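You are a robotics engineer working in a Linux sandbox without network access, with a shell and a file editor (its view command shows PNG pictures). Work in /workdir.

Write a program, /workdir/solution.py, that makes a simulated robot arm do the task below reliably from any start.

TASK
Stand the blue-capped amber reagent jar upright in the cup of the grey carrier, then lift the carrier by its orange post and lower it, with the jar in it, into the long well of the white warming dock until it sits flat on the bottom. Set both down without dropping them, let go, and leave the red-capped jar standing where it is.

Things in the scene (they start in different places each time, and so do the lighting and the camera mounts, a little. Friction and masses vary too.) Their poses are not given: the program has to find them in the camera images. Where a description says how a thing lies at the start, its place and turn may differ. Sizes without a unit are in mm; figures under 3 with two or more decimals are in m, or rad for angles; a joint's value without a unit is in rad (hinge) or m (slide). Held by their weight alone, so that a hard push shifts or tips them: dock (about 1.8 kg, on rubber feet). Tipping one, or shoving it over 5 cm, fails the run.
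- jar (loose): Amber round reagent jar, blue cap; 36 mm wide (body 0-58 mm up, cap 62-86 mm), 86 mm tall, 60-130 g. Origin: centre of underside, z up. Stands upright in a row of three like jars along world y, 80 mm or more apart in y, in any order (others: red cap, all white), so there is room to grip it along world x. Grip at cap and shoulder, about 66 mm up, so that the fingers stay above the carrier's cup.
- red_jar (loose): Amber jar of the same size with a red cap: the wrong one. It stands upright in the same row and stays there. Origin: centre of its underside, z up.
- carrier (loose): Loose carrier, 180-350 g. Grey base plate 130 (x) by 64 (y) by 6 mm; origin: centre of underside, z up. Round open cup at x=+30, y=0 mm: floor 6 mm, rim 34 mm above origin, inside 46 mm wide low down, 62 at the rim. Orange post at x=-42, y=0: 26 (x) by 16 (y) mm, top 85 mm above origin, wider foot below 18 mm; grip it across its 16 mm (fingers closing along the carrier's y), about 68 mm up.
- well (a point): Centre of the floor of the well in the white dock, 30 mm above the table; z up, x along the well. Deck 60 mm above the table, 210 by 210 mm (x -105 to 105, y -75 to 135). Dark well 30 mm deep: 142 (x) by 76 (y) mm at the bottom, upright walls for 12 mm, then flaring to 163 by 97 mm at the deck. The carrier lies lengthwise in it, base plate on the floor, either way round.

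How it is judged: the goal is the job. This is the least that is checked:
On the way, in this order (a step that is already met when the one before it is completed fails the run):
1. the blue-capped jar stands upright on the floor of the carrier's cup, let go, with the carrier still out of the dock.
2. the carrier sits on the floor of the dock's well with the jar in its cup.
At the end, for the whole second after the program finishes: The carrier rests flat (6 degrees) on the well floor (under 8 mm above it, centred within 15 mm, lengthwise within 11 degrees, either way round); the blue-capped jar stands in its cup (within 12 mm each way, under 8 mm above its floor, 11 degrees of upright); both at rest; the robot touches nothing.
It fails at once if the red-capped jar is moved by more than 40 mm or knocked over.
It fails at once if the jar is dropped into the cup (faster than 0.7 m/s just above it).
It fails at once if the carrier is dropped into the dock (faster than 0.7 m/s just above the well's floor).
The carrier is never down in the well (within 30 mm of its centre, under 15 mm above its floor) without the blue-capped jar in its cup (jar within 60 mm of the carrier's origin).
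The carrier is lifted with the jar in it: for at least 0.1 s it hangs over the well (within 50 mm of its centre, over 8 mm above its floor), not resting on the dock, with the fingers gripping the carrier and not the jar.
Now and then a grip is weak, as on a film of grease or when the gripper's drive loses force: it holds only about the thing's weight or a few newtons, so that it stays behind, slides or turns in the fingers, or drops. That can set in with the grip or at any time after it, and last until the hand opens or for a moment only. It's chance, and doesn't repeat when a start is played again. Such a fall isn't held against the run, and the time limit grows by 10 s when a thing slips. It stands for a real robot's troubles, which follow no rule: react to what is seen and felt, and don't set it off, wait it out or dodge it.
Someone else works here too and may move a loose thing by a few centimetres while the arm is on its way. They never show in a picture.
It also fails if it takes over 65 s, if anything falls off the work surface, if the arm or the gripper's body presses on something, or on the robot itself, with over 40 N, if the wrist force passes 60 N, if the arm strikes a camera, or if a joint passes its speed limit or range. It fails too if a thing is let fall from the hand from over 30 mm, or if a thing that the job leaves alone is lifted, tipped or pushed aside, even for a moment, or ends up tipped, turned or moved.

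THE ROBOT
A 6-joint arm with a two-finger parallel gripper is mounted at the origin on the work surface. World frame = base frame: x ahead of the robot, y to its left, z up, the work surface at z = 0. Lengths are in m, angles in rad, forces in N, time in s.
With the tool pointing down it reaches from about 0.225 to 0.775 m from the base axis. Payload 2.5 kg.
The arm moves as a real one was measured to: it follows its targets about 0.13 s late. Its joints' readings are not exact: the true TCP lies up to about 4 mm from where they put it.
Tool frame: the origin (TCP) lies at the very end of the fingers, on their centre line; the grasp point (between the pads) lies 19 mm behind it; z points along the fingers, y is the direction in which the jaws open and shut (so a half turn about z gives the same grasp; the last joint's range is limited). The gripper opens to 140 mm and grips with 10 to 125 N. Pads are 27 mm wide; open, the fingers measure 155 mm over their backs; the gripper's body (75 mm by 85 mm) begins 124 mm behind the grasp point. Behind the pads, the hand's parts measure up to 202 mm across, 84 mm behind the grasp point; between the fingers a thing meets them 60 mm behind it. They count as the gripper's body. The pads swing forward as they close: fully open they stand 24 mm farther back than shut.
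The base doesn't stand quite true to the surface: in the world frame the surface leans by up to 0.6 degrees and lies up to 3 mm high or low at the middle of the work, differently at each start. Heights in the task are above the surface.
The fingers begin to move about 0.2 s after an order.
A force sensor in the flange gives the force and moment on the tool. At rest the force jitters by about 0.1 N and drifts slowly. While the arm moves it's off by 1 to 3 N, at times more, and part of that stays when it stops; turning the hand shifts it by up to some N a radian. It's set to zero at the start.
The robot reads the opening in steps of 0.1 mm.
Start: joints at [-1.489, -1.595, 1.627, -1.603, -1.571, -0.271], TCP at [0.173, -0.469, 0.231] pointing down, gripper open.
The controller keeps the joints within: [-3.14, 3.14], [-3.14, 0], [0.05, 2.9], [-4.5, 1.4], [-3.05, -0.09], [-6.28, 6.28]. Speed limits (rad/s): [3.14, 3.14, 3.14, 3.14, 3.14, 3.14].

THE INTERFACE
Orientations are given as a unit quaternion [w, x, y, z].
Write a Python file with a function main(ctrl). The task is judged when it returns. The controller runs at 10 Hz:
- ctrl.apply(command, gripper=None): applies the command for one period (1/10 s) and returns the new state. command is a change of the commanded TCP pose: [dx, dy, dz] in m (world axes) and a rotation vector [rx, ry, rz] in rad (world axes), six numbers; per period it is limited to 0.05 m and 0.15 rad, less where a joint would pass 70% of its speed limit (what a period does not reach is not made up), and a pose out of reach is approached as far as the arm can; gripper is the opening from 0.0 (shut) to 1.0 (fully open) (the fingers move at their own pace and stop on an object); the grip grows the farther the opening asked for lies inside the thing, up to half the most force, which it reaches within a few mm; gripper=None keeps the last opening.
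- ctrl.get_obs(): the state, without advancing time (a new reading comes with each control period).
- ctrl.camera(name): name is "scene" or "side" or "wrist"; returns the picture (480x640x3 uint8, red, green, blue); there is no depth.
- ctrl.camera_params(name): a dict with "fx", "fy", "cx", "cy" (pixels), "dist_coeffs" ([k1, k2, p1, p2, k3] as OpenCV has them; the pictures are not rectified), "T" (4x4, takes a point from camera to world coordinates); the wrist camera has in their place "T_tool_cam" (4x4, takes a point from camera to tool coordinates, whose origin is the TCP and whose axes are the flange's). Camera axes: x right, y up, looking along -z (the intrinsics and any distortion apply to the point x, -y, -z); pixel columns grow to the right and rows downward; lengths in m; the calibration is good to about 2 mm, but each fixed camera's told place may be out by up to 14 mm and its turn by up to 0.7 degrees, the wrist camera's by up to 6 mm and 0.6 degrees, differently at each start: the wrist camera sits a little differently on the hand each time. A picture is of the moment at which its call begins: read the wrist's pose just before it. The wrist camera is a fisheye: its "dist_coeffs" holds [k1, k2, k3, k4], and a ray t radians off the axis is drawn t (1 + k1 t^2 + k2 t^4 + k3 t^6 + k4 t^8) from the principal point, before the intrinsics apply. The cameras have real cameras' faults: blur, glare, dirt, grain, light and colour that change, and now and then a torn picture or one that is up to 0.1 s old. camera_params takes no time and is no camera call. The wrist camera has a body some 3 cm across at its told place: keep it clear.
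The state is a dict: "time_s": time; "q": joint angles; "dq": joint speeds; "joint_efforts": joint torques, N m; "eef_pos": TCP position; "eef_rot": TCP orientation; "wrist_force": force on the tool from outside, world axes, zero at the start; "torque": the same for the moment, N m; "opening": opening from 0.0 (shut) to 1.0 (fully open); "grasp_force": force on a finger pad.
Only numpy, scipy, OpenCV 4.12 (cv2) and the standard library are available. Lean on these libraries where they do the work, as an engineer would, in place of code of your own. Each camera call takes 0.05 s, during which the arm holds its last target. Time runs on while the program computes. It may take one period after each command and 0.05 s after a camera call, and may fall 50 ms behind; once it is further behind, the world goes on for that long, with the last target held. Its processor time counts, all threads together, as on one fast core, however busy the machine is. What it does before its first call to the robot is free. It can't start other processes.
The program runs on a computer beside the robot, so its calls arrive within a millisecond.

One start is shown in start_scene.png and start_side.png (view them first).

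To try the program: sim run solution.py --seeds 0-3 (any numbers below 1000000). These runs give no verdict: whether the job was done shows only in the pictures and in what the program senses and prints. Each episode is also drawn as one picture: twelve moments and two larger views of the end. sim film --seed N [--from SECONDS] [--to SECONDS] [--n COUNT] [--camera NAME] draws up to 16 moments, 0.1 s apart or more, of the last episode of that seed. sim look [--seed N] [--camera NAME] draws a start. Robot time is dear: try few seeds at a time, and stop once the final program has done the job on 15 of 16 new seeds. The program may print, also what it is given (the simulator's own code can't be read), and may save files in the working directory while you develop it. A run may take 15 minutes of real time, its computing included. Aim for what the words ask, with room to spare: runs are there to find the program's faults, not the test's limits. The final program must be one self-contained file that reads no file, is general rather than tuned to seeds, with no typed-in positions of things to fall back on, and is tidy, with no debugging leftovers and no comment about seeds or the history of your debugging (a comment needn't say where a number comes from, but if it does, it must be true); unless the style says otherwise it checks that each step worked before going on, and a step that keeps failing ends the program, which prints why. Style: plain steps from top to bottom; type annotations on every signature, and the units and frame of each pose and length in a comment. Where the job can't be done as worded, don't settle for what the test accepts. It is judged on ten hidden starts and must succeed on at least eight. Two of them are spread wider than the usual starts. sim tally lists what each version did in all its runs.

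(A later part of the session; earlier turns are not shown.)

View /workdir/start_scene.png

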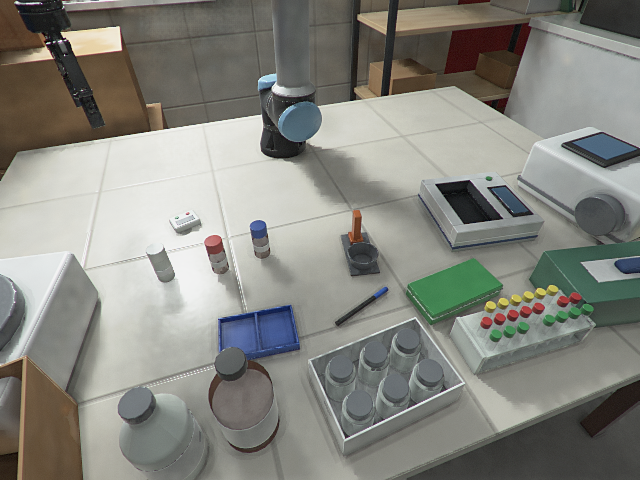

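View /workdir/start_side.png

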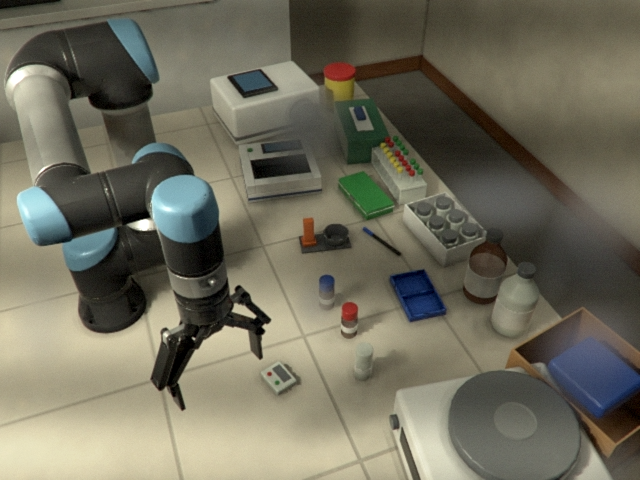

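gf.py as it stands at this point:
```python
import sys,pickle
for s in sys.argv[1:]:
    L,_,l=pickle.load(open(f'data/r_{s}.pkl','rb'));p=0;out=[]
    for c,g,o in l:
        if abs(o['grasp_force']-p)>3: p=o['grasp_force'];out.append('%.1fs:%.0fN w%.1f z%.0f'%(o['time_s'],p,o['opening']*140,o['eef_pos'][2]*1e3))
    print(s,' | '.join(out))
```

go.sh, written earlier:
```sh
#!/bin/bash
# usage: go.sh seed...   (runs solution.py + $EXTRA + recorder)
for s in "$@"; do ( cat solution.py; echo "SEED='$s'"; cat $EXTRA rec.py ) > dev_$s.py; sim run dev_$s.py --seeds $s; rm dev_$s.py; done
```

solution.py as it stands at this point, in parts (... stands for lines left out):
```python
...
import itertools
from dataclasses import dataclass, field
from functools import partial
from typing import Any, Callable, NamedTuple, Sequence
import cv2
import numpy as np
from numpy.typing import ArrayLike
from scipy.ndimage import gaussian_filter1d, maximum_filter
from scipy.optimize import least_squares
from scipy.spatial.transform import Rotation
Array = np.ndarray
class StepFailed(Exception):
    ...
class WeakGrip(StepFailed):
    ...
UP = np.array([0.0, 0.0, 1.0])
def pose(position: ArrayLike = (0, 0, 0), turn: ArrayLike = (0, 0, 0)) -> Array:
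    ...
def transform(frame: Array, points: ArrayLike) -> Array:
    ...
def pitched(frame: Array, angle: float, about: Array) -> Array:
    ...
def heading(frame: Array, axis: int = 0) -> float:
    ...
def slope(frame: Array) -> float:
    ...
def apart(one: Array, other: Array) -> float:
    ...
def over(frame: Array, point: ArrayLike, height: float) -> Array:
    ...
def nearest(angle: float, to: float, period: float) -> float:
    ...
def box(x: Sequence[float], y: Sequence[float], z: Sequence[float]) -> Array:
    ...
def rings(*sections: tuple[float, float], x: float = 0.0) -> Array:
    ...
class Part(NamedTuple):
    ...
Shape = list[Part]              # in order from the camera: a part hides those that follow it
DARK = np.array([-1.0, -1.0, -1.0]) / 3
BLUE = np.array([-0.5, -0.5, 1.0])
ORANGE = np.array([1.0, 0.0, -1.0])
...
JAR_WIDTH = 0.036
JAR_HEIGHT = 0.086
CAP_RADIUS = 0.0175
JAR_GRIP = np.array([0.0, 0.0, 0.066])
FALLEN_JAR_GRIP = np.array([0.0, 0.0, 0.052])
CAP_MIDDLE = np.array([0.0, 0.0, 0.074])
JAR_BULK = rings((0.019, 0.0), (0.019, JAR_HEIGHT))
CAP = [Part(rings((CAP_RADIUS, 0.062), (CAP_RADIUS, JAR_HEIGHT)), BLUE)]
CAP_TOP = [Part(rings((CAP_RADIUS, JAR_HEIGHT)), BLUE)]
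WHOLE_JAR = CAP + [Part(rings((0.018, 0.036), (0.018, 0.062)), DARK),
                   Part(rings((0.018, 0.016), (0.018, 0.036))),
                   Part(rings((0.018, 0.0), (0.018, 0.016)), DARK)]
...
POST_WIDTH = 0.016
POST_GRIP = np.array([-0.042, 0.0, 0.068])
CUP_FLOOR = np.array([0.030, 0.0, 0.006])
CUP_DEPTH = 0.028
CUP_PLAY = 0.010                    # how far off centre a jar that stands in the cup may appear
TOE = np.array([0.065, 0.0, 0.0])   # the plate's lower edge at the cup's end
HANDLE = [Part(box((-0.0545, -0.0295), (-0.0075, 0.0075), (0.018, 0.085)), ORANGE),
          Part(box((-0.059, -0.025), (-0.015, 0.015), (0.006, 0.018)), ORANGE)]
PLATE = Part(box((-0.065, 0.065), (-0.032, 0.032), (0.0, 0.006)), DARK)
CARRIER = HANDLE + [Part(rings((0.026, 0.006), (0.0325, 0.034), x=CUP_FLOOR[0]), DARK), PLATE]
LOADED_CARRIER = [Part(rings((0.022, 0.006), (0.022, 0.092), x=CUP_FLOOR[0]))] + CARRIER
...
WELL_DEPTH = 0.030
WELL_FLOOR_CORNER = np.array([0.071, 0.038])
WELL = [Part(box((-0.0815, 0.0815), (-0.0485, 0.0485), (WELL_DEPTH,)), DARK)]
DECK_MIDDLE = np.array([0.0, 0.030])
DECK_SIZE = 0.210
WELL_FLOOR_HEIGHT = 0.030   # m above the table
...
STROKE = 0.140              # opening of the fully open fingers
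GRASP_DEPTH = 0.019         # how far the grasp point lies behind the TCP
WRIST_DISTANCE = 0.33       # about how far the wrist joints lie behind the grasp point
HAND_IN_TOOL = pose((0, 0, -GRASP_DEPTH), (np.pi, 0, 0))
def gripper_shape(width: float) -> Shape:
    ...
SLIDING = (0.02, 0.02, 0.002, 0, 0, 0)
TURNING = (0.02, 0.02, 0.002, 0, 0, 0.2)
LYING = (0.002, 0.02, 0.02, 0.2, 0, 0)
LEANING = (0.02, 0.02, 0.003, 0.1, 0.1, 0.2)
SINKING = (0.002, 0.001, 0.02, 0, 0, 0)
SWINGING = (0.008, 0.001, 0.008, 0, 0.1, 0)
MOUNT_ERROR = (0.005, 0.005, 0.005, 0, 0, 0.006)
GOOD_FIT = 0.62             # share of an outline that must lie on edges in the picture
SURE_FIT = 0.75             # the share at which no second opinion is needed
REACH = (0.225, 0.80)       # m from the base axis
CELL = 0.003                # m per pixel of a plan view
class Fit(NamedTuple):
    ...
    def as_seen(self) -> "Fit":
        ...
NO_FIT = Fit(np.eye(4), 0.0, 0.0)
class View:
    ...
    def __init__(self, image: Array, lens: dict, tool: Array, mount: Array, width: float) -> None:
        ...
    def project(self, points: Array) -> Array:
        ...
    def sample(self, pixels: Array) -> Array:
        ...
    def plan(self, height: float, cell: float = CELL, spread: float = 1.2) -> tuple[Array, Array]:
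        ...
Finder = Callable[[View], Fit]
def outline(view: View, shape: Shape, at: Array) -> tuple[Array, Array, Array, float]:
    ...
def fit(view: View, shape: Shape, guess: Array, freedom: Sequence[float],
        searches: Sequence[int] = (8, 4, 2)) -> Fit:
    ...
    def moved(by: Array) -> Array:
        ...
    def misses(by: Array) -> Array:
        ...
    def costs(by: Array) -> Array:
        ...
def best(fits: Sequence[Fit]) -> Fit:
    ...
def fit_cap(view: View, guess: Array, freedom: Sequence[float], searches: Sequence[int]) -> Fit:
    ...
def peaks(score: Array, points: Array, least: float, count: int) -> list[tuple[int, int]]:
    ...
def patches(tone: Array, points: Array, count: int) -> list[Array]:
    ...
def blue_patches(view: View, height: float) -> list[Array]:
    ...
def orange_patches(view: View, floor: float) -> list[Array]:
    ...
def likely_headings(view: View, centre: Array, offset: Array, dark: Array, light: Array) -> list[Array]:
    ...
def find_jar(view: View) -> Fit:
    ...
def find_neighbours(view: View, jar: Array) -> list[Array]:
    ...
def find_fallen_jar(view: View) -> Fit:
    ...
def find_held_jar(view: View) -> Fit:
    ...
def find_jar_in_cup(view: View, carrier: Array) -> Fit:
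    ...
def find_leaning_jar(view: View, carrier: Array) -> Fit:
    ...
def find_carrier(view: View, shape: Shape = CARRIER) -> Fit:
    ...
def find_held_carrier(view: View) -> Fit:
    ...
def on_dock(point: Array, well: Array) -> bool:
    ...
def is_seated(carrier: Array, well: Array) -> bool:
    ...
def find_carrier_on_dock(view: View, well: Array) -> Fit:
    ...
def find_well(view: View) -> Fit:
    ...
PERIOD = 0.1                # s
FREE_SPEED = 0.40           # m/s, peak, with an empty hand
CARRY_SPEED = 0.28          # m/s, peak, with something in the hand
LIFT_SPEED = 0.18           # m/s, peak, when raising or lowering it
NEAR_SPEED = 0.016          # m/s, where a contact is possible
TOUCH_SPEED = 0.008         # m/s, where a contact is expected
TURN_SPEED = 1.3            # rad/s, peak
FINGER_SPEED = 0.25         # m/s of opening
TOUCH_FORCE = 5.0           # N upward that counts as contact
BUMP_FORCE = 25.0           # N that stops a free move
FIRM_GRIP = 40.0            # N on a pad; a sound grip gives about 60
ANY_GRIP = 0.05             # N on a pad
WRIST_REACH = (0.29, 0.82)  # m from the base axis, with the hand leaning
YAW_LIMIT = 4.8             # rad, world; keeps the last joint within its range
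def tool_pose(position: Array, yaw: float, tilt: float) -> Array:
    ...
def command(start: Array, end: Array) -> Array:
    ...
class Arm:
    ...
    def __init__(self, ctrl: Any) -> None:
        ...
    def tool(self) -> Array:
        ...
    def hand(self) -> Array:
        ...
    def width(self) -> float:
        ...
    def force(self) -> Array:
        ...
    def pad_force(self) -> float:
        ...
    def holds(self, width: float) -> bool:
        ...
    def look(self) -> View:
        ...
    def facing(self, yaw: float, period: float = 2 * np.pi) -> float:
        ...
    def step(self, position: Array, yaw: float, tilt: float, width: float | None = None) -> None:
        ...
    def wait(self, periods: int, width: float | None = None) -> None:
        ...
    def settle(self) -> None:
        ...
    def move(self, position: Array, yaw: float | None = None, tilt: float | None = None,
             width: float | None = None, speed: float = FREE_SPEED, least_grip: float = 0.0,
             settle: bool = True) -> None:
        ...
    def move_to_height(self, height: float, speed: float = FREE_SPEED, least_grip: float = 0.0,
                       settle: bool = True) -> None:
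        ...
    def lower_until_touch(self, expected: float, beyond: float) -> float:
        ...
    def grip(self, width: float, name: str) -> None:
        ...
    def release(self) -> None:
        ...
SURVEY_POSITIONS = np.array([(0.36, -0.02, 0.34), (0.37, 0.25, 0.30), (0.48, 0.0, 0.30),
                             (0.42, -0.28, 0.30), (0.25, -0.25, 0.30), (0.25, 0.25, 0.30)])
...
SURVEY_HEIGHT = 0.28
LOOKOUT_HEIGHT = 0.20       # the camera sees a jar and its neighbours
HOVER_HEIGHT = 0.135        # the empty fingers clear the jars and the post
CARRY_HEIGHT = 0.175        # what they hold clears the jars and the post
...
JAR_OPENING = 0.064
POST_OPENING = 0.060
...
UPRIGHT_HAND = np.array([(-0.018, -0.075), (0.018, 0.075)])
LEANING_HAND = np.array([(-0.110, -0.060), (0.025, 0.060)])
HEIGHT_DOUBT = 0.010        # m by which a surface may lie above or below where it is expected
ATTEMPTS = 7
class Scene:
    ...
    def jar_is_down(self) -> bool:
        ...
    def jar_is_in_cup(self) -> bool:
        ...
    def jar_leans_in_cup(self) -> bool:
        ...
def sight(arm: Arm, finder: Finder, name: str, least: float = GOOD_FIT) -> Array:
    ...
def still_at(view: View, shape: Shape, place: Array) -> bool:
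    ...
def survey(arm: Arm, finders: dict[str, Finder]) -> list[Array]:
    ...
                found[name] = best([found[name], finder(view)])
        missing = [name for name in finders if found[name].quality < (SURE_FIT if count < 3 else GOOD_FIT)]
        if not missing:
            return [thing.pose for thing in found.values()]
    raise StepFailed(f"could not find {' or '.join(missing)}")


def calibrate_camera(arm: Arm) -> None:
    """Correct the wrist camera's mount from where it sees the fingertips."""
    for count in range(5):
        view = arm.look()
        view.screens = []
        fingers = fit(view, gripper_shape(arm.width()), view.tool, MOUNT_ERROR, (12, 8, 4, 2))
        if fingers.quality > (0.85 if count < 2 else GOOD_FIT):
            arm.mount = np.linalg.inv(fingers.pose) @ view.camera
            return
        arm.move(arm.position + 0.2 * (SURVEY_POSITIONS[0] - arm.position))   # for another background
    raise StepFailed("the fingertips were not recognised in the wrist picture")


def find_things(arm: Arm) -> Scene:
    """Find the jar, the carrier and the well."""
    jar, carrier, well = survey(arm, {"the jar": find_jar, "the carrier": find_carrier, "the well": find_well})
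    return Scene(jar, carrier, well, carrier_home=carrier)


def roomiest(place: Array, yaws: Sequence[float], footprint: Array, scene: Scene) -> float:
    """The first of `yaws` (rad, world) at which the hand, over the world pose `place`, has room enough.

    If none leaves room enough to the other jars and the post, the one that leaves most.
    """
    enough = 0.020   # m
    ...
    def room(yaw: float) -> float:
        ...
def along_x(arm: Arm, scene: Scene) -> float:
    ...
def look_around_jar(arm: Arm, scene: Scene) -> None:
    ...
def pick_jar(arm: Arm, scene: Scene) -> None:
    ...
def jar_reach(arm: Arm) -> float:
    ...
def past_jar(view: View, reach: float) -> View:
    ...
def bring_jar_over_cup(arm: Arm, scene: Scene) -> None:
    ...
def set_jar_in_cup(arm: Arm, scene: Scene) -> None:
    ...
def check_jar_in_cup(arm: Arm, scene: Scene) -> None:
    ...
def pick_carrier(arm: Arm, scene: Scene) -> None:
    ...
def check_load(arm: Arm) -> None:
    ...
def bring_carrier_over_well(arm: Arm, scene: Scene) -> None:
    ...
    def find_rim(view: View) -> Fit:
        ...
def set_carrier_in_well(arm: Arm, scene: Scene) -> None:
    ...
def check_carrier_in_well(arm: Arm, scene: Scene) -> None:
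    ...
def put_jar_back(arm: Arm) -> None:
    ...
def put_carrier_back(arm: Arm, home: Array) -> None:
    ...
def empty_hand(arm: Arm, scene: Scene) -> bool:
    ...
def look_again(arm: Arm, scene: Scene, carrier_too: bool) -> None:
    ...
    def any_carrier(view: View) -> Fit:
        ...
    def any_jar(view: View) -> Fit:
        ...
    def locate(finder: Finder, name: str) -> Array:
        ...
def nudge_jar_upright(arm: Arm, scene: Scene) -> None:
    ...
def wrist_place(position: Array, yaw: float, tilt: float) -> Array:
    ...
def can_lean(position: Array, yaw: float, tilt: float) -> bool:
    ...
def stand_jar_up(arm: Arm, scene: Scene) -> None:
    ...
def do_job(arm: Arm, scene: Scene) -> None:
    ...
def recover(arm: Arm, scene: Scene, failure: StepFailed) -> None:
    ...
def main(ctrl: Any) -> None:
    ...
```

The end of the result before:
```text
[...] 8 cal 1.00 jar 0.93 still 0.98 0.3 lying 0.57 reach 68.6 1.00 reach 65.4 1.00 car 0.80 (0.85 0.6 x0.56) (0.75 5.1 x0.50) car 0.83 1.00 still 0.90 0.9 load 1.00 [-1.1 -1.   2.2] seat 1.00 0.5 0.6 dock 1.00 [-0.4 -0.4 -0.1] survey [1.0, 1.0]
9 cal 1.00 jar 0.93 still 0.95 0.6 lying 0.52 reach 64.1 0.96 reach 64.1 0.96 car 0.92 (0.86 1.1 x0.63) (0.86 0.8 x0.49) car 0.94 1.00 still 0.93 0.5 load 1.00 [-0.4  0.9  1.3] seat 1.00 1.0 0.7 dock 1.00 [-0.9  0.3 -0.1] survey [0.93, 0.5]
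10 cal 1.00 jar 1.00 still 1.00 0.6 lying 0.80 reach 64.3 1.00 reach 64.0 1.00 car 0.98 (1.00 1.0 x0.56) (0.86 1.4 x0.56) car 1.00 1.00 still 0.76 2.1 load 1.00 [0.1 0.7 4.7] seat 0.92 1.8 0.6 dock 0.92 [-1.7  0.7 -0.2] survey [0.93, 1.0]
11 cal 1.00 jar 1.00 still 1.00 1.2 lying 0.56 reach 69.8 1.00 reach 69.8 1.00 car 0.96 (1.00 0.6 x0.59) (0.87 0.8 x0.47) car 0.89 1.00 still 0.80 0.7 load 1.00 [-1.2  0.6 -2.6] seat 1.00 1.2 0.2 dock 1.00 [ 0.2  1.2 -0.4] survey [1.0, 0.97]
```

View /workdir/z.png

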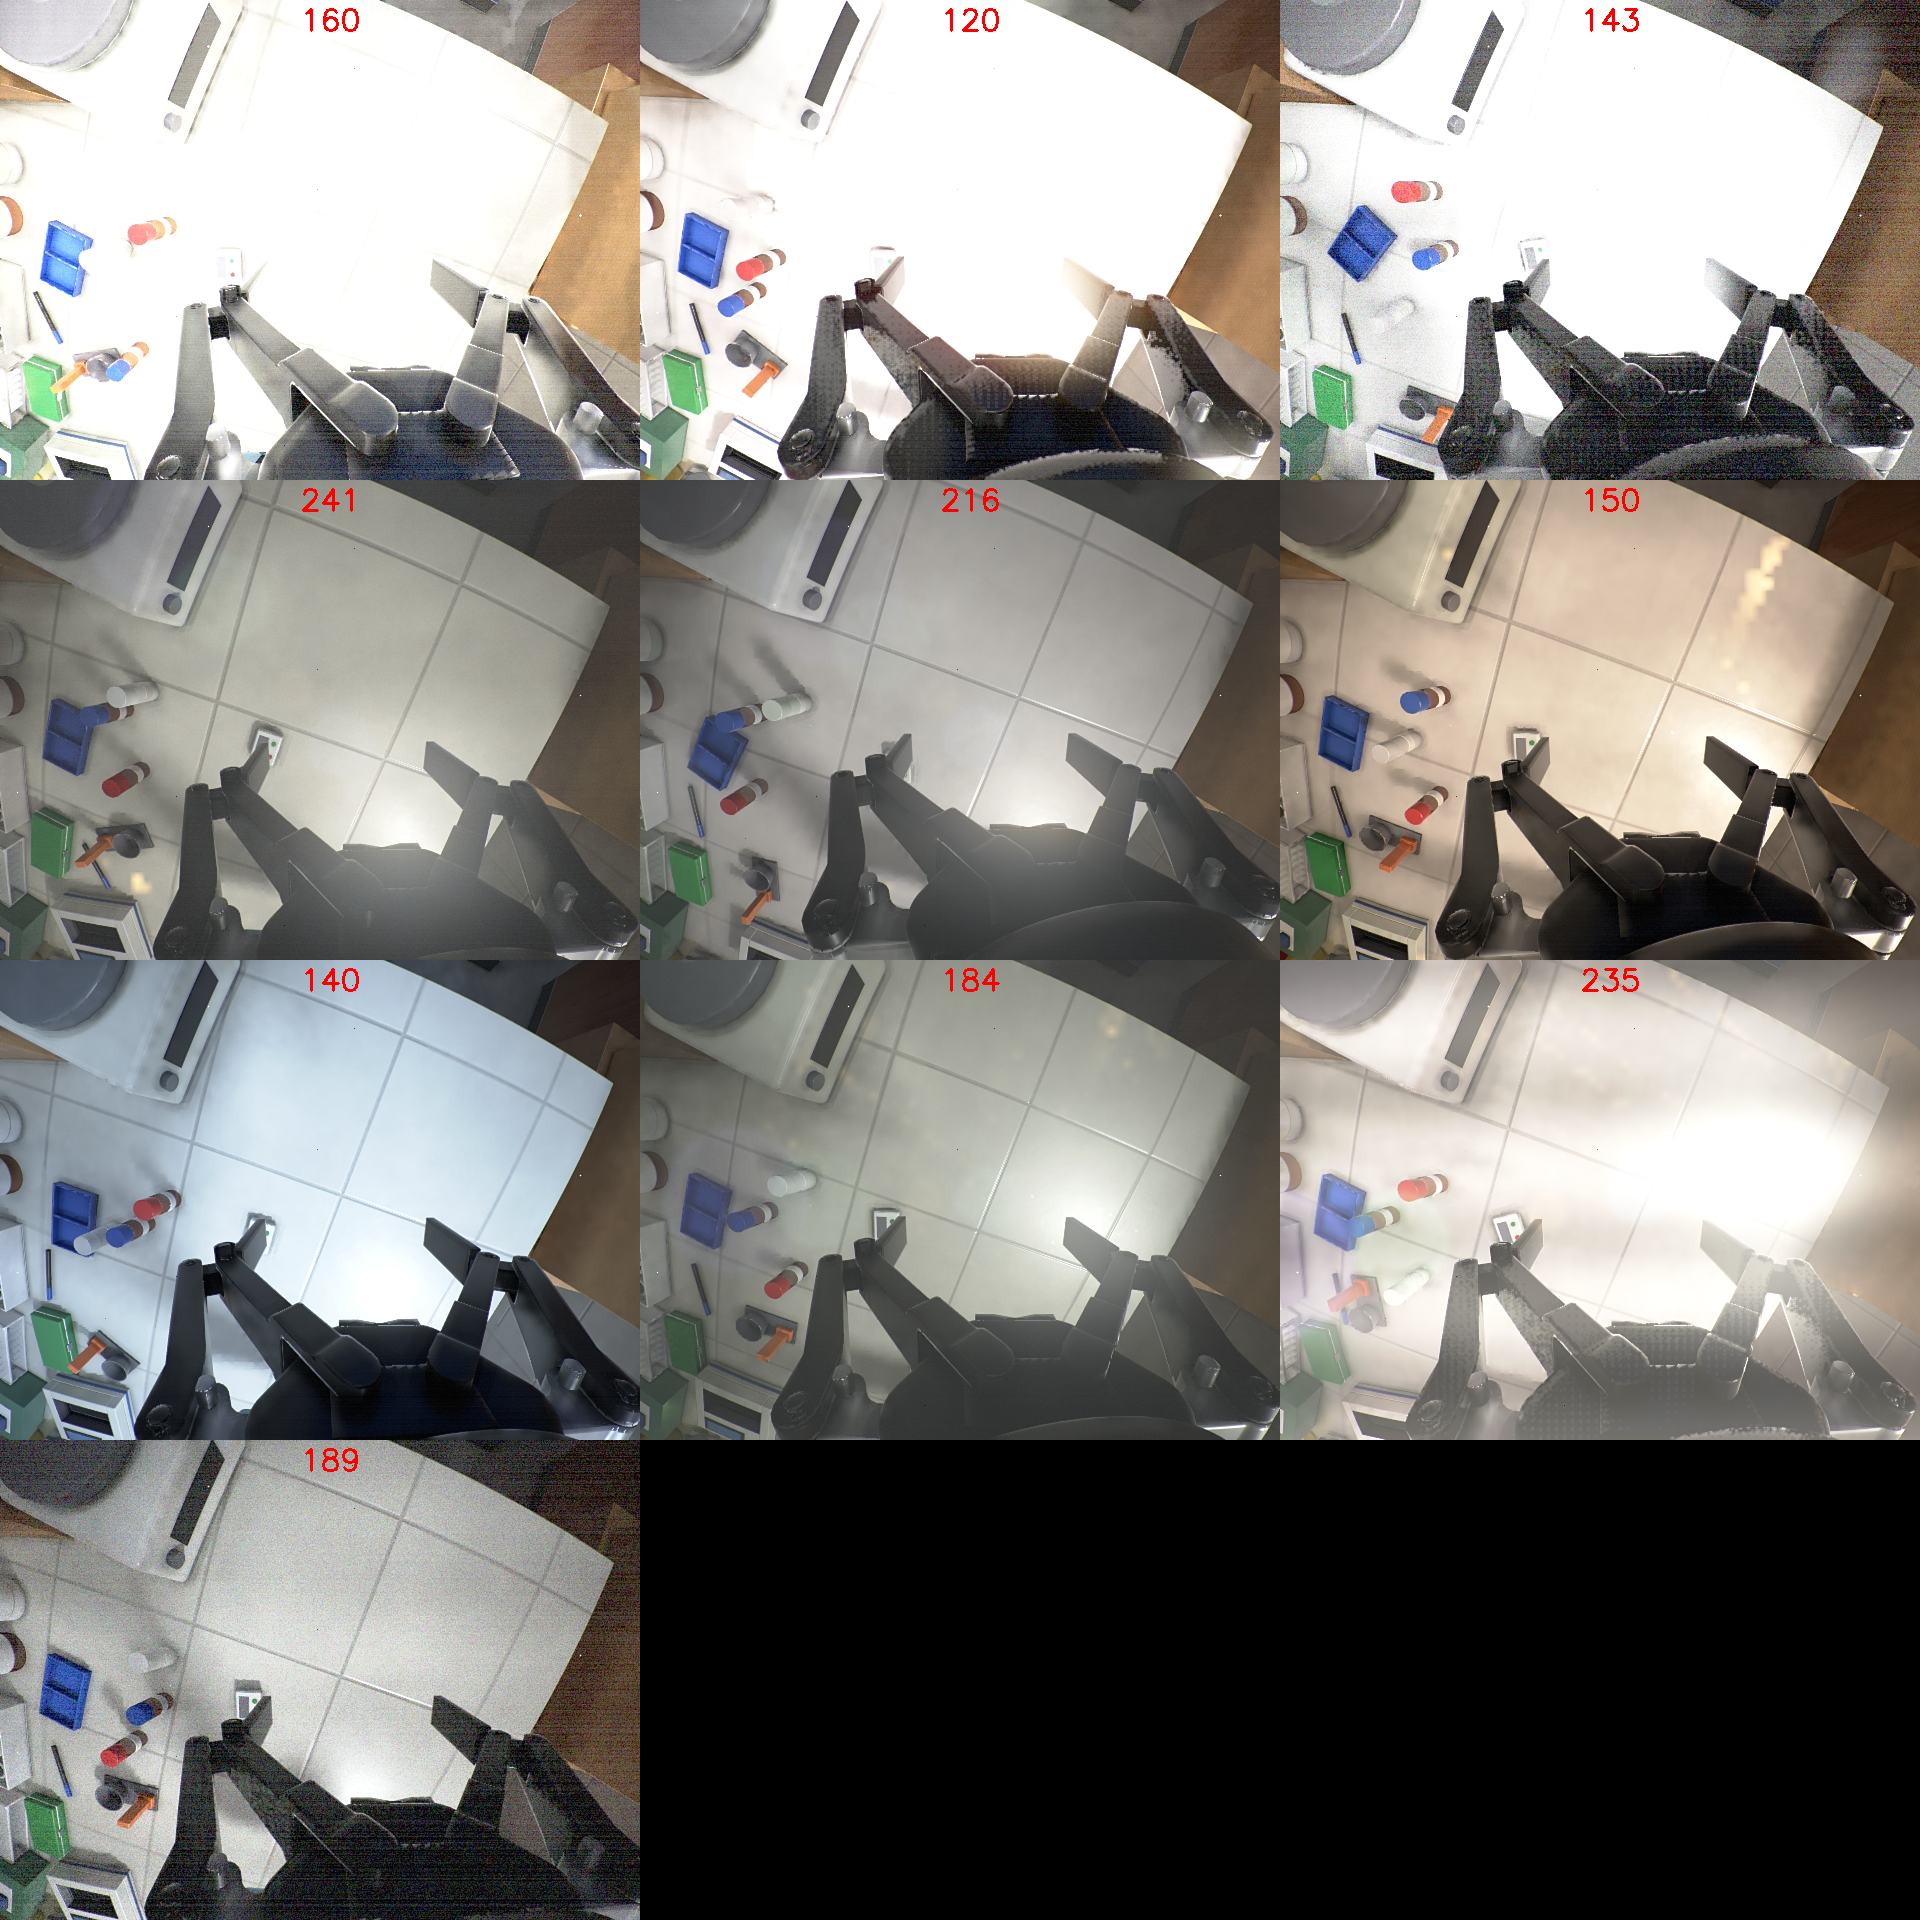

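```bash
cd /workdir; python3 - <<'E'
s=open('solution.py').read()
a=s.index("def calibrate_camera");b=s.index("def find_things")
s=s[:a]+'''def calibrate_camera(arm: Arm) -> None:
    """Correct the wrist camera's mount from where it sees the fingertips."""
    plain, usable = 0.85, 0.4   # qualities of fit
    quality, mount = 0.0, arm.mount
    for steps_left in (4, 3, 2, 1, 0):
        view = arm.look()
        view.screens = []
        fingers = fit(view, gripper_shape(arm.width()), view.tool, MOUNT_ERROR, (12, 8, 4, 2))
        if fingers.quality > quality:
            quality, mount = fingers.quality, np.linalg.inv(fingers.pose) @ view.camera
        if quality > plain or steps_left == 0:
            break
        # A step toward the survey pose gives another background and other glare.
        arm.move(arm.position + (SURVEY_POSITIONS[0] - arm.position) / steps_left, arm.yaw - arm.yaw / steps_left)
    if quality < usable:
        raise StepFailed("the fingertips were not recognised in the wrist picture")
    arm.mount = mount


'''+s[b:]
open('solution.py','w').write(s)
E
./go.sh 160 120 177 241 235 189 | grep -v -E "^1 run|printed"; python3 gf.py 160 120 177 241 235 189;  . f.sh; f 125 "(.016,45,.025,3)"
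```

```text
seed 160: stopped at 65.00 s: out of time (65.0 s, 3.72 s of it while the program computed)
  peaks (forces smoothed over 0.04 s; joint_speed as a share of its limit): {'wrist_N': 9.04, 'joint_speed': 0.46}; upsets: ['jar was moved 26 mm at 8.4 s']
    Attempt 1 failed at 14.6 s: the carrier was not seen.
    Attempt 2 failed at 29.4 s: the carrier was not seen.
    Attempt 3 failed at 44.2 s: the carrier was not seen.
    Attempt 4 failed at 59.0 s: the carrier was not seen.
seed 160 drawn, picture: /workdir/pics/film_31_160.png
seed 120: ran (30.79 s, 1.29 s of it while the program computed)
  peaks (forces smoothed over 0.04 s; joint_speed as a share of its limit): {'wrist_N': 13.71, 'joint_speed': 0.42}
    Done: the carrier sits in the well with the jar in its cup.
seed 120 drawn, picture: /workdir/pics/film_32_120.png
seed 177: stopped at 65.00 s: out of time (65.0 s, 5.26 s of it while the program computed)
  peaks (forces smoothed over 0.04 s; joint_speed as a share of its limit): {'wrist_N': 1.67, 'joint_speed': 0.38}
    Attempt 1 failed at 7.9 s: the jar is not between the fingers.
    Attempt 2 failed at 17.1 s: the jar is not between the fingers.
    Attempt 3 failed at 26.2 s: the jar is not between the fingers.
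    Attempt 4 failed at 35.4 s: the jar is not between the fingers.
    Attempt 5 failed at 44.5 s: the jar is not between the fingers.
    Attempt 6 failed at 53.7 s: the jar is not between the fingers.
    Attempt 7 failed at 62.8 s: the jar is not between the fingers.
seed 177 drawn, picture: /workdir/pics/film_33_177.png
seed 241: ran (28.65 s, 0.55 s of it while the program computed)
  peaks (forces smoothed over 0.04 s; joint_speed as a share of its limit): {'wrist_N': 11.18, 'joint_speed': 0.36}
    Done: the carrier sits in the well with the jar in its cup.
seed 241 drawn, picture: /workdir/pics/film_34_241.png
seed 235: ran (27.8 s, 0.85 s of it while the program computed)
  peaks (forces smoothed over 0.04 s; joint_speed as a share of its limit): {'wrist_N': 19.76, 'joint_speed': 0.48}; upsets: ['jar was moved 34 mm at 4.2 s']
    Done: the carrier sits in the well with the jar in its cup.
seed 235 drawn, picture: /workdir/pics/film_35_235.png
seed 189: ran (29.12 s, 0.82 s of it while the program computed)
  peaks (forces smoothed over 0.04 s; joint_speed as a share of its limit): {'wrist_N': 14.41, 'joint_speed': 0.52}
    Done: the carrier sits in the well with the jar in its cup.
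seed 189 drawn, picture: /workdir/pics/film_36_189.png
160 11.4s:61N w33.6 z47 | 21.0s:0N w56.0 z47 | 26.3s:61N w33.6 z47 | 35.7s:0N w56.0 z47 | 41.1s:61N w33.6 z47 | 50.5s:0N w56.0 z48 | 55.9s:61N w33.6 z47
120 9.4s:62N w33.6 z47 | 18.2s:0N w56.0 z52 | 21.4s:62N w14.0 z48 | 28.3s:0N w36.4 z78
177 
241 8.0s:62N w33.7 z48 | 16.3s:0N w56.1 z56 | 19.4s:63N w14.4 z49 | 26.1s:0N w36.7 z82
235 8.2s:62N w33.7 z48 | 12.7s:10N w35.6 z90 | 12.9s:66N w33.3 z90 | 15.2s:0N w55.6 z61 | 18.2s:62N w14.4 z50 | 25.2s:0N w36.7 z84
189 8.2s:62N w33.6 z47 | 16.8s:0N w56.0 z55 | 19.8s:62N w14.1 z50 | 26.6s:0N w36.5 z83
seed 125: ran (32.04 s, 1.44 s of it while the program computed)
  peaks (forces smoothed over 0.04 s; joint_speed as a share of its limit): {'wrist_N': 58.77, 'joint_speed': 0.47}; upsets: ['jar was moved 32 mm at 4.3 s']
  printed:
    Attempt 1 failed at 25.5 s: the grip fell to 0 N.
    Stopped: the hand bumped into something.
seed 125 drawn, picture: /workdir/pics/film_37_125.png
125 8.2s:62N w33.6 z47 | 17.5s:0N w56.0 z53 | 20.6s:62N w14.2 z49 | 25.5s:0N w25.0 z116 | 25.8s:64N w11.4 z112 | 30.6s:67N w11.4 z81
```

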